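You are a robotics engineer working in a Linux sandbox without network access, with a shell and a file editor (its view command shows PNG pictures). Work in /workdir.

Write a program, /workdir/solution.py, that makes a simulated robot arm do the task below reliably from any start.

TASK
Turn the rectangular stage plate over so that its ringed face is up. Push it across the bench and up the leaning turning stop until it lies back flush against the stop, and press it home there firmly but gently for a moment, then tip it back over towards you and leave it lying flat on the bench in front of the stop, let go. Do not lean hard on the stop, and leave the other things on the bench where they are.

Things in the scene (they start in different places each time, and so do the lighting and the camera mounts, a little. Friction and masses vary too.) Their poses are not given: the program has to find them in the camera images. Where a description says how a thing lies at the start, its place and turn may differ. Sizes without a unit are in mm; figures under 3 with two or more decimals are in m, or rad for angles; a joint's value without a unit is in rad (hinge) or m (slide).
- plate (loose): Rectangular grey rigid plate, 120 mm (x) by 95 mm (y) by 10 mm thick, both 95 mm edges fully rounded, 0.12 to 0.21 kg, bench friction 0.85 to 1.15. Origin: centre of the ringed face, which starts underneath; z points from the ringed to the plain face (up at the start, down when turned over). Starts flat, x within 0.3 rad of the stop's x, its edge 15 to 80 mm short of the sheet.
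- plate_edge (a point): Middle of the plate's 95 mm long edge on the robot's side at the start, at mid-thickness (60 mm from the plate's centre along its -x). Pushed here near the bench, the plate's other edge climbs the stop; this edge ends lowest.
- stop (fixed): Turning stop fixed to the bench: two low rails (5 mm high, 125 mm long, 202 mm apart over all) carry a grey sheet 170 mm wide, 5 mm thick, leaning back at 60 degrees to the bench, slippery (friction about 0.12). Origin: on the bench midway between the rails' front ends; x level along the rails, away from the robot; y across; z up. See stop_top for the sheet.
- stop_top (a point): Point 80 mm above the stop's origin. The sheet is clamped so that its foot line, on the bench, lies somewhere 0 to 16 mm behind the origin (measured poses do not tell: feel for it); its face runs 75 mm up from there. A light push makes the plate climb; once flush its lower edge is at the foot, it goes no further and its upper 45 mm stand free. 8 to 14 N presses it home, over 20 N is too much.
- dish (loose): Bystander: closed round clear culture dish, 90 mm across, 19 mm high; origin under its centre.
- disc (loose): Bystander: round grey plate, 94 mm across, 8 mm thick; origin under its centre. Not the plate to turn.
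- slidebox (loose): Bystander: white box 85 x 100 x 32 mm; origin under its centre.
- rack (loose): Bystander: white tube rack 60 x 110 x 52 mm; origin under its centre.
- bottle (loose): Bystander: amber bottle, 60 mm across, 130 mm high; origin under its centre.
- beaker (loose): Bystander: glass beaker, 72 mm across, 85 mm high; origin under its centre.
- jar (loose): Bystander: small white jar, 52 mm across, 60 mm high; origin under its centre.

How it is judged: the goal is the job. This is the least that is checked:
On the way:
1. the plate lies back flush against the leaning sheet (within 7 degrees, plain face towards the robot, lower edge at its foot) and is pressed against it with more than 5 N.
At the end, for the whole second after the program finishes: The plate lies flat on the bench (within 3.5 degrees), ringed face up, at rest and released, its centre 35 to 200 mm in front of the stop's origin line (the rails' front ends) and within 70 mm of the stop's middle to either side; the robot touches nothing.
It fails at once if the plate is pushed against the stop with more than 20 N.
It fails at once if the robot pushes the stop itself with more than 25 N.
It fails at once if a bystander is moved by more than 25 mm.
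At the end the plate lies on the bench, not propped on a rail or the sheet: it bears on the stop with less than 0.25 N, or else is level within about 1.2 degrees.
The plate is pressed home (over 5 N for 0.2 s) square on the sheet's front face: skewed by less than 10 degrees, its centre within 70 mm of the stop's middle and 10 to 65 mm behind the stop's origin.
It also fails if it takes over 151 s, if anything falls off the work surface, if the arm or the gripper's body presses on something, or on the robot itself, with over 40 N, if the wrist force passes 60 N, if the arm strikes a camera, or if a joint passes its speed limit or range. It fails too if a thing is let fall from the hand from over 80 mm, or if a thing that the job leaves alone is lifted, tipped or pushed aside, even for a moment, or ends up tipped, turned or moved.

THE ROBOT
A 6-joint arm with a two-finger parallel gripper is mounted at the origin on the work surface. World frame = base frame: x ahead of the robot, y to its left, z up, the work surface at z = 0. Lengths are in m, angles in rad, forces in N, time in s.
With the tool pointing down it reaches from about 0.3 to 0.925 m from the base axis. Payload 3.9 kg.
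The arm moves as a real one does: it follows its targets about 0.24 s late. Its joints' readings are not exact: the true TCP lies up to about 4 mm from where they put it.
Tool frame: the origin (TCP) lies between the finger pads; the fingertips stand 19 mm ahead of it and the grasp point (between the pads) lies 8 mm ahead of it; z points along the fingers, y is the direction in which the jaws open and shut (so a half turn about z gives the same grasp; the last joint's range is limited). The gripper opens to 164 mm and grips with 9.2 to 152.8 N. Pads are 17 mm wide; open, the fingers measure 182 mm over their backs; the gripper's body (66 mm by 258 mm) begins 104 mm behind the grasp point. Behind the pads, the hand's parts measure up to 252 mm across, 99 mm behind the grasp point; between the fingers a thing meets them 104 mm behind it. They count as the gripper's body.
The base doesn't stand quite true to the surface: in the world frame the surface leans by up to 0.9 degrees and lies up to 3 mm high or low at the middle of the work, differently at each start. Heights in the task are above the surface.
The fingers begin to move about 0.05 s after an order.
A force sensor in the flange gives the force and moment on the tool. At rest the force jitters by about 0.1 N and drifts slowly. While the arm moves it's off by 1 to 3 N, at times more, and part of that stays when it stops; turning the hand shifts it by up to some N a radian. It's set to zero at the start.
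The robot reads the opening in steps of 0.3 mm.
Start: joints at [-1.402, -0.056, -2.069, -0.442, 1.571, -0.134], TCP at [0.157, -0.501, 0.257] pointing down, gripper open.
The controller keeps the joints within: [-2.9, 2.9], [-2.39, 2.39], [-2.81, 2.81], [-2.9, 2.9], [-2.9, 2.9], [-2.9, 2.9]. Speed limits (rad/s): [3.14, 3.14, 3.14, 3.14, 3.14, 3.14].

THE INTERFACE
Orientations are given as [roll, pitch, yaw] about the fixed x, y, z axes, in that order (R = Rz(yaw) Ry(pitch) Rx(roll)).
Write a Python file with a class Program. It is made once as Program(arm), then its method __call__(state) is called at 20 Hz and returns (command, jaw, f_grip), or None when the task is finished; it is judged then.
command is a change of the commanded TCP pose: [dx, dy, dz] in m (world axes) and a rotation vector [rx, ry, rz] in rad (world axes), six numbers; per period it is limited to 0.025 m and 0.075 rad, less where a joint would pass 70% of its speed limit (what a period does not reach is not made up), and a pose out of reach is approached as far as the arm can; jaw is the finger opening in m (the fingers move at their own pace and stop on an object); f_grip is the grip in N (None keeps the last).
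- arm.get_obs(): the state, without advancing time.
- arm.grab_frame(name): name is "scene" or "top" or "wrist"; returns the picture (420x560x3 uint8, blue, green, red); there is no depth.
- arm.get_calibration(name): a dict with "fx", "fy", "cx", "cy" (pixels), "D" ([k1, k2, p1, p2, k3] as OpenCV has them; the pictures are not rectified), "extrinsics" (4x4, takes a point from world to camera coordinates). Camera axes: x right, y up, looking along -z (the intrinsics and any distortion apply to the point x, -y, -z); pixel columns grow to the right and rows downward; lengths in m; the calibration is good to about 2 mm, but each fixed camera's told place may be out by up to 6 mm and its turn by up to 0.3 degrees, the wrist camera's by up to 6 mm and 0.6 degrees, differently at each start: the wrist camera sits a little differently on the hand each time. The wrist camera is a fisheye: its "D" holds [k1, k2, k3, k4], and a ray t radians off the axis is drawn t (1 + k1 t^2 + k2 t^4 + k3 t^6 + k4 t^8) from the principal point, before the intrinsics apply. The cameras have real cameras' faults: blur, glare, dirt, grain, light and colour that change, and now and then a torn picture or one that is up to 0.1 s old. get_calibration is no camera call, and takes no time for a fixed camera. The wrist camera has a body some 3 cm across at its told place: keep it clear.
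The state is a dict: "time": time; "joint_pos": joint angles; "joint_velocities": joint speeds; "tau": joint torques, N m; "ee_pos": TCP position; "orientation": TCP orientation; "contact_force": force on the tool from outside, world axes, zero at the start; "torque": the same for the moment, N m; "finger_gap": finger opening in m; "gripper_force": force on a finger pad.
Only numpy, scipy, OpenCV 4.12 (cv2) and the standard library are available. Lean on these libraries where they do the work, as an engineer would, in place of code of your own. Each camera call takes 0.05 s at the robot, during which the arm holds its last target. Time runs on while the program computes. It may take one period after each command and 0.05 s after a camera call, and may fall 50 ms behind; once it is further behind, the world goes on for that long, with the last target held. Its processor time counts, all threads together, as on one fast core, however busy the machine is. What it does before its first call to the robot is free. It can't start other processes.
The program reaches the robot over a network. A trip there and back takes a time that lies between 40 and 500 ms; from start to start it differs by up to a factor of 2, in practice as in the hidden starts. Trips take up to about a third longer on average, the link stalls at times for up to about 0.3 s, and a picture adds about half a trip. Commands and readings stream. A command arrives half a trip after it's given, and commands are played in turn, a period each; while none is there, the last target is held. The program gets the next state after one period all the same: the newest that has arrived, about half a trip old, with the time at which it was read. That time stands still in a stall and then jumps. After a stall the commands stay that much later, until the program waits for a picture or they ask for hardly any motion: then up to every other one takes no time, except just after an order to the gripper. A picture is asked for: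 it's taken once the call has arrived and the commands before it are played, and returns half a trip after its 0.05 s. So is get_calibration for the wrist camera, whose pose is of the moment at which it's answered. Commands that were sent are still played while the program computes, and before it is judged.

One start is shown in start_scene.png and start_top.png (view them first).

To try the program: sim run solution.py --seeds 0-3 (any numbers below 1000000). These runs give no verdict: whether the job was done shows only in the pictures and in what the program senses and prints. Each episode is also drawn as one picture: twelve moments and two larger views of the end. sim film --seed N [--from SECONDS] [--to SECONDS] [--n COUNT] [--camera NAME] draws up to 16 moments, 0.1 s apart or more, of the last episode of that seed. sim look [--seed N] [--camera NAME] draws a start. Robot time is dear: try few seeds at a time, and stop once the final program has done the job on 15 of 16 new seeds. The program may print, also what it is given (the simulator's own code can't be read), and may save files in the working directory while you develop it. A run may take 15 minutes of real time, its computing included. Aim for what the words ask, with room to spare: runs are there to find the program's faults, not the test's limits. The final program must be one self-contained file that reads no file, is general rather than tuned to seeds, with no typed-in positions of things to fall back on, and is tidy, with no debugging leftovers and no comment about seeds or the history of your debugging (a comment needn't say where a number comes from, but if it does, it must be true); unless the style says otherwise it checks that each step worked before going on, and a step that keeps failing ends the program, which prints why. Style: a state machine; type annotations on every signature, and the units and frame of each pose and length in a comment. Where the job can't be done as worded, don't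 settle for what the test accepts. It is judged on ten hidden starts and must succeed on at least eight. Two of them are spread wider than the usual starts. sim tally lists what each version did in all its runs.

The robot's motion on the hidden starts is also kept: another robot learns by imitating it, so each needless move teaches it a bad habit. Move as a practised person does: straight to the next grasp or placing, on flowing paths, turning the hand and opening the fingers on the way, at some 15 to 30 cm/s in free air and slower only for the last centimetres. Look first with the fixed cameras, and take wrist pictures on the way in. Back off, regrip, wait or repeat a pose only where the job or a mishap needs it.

View /workdir/start_scene.png

View /workdir/start_top.png

```bash
cd /workdir; ls -la; sim --help; sim run --help; sim look --help; sim film --help; nproc; python3 -c "import numpy, scipy, cv2; print(numpy.__version__, scipy.__version__, cv2.__version__)"; pip list 2>/dev/null
```

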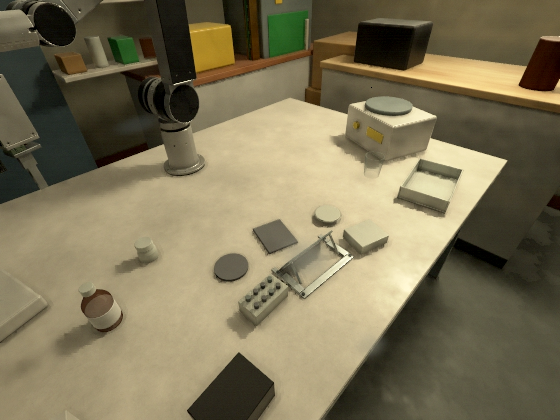

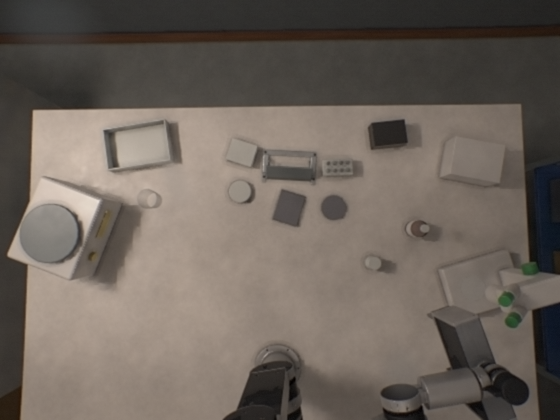

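```text
total 560
drwxr-xr-x  3 agent agent   4096 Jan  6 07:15 .
drwxr-xr-x 23 root  root    4096 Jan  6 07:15 ..
drwxr-xr-x  2 agent agent   4096 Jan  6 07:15 pics
-rw-r--r--  1 agent agent 333041 Jan  1  1970 start_scene.png
-rw-r--r--  1 agent agent 222935 Jan  1  1970 start_top.png
usage: sim [-h] {run,look,film,tally} ...

positional arguments:
  {run,look,film,tally}

options:
  -h, --help            show this help message and exit
usage: sim run [-h] [--seeds SEEDS] [--film] program

positional arguments:
  program

options:
  -h, --help     show this help message and exit
  --seeds SEEDS
  --film
usage: sim look [-h] [--seed SEED] [--camera CAMERA]

options:
  -h, --help       show this help message and exit
  --seed SEED
  --camera CAMERA
usage: sim film [-h] [--seed SEED] [--from START] [--to STOP] [--n N]
                [--camera CAMERA]

options:
  -h, --help       show this help message and exit
  --seed SEED
  --from START
  --to STOP
  --n N
  --camera CAMERA
4
2.3.5 1.16.1 4.12.0
```

```bash
cd /workdir; mkdir -p dev; cat > dev/probe.py <<'E'
import numpy as np, cv2, pickle, time
class Program:
    def __init__(s, arm):
        s.arm=arm
    def __call__(s, st):
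        print(st)
        d={'st':st}
        for n in ('scene','top','wrist'):
            d[n]=s.arm.grab_frame(n); d[n+'_c']=s.arm.get_calibration(n)
            print(n,d[n+'_c'], s.arm.get_obs()['time'])
        pickle.dump(d,open('/workdir/dev/start_%d.pkl'%(time.time()*1000),'wb'))
        return None
E
sim run dev/probe.py --seeds 0; ls dev pics; python3 -c "
import cv2
for n,b in (('scene',(200,180,410,340)),('top',(200,110,380,250))):
    i=cv2.imread('start_%s.png'%n); print(i.shape)
    cv2.imwrite('dev/z_%s.png'%n,cv2.resize(i[b[1]:b[3],b[0]:b[2]],None,fx=6,fy=6,interpolation=cv2.INTER_CUBIC))
"
```

View /workdir/dev/z_scene.png

View /workdir/dev/z_top.png

```text
seed 0: ran (3.58 s)
  peaks (forces smoothed over 0.04 s; joint_speed as a share of its limit): {'wrist_N': 0.03, 'joint_speed': 0.0}
  printed:
    {'time': 0.0, 'joint_pos': array([-1.40220413, -0.05598405, -2.06953414, -0.44137644,  1.57080054,
           -0.13421377]), 'joint_velocities': array([ 5.39695537e-04, -1.79115856e-04, -8.80137587e-04, -5.78542666e-04,
           -5.90100763e-04,  2.39977165e-05]), 'tau': array([-8.19814626e-02, -2.64867984e+01,  2.96203332e+01, -7.82464690e+00,
           -8.92563189e-03,  6.60380133e-03]), 'ee_pos': array([ 0.15647024, -0.50073461,  0.25689575]), 'orientation': array([-3.14140418e+00,  1.36437694e-03, -1.26799024e+00]), 'contact_force': array([0., 0., 0.]), 'torque': array([-8.63071485e-05, -1.21436915e-03,  7.34584529e-04]), 'gripper_force': 0.0, 'finger_gap': 0.164088}
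    scene {'fx': 290.65555555555557, 'fy': 290.65555555555557, 'cx': 279.5, 'cy': 209.5, 'D': array([ 0.001 , -0.0002,  0.    ,  0.    ,  0.    ]), 'extrinsics': array([[ 0.69762574,  0.71641975,  0.00781449, -0.39524395],
           [-0.46284747,  0.44232626,  0.76819249,  0.21550141],
           [ 0.54689172, -0.53952777,  0.64017125, -1.25892684],
           [ 0.        ,  0.        ,  0.        ,  1.        ]])} 0.4333
    top {'fx': 372.64500000000004, 'fy': 372.64500000000004, 'cx': 279.5, 'cy': 209.5, 'D': array([-0.05,  0.06,  0.  ,  0.  ,  0.  ]), 'extrinsics': array([[-0.00735461, -0.99995029, -0.0067332 , -0.01920402],
           [ 0.99727131, -0.00782919,  0.07340732, -0.59277478],
           [-0.07345638, -0.00617495,  0.99727931, -1.36579653],
           [ 0.        ,  0.        ,  0.        ,  1.        ]])} 1.075
    wrist {'fx': 189.95666666666668, 'fy': 169.06166666666667, 'cx': 280.52666666666664, 'cy': 211.65833333333333, 'D': array([-0.01477, -0.03108,  0.00975, -0.00104]), 'extrinsics': array([[-9.54980329e-01, -2.96669110e-01, -1.02866925e-04,
            -1.94869279e-02],
           [ 2.91252453e-01, -9.37477996e-01, -1.90543997e-01,
            -4.90942092e-01],
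           [ 5.64320827e-02, -1.81995730e-01,  9.81678651e-01,
            -5.75607503e-01],
           [ 0.00000000e+00,  0.00000000e+00,  0.00000000e+00,
             1.00000000e+00]])} 2.0917
1 run
dev:
probe.py
start_1799219771312.pkl

pics:
(420, 560, 3)
(420, 560, 3)
```

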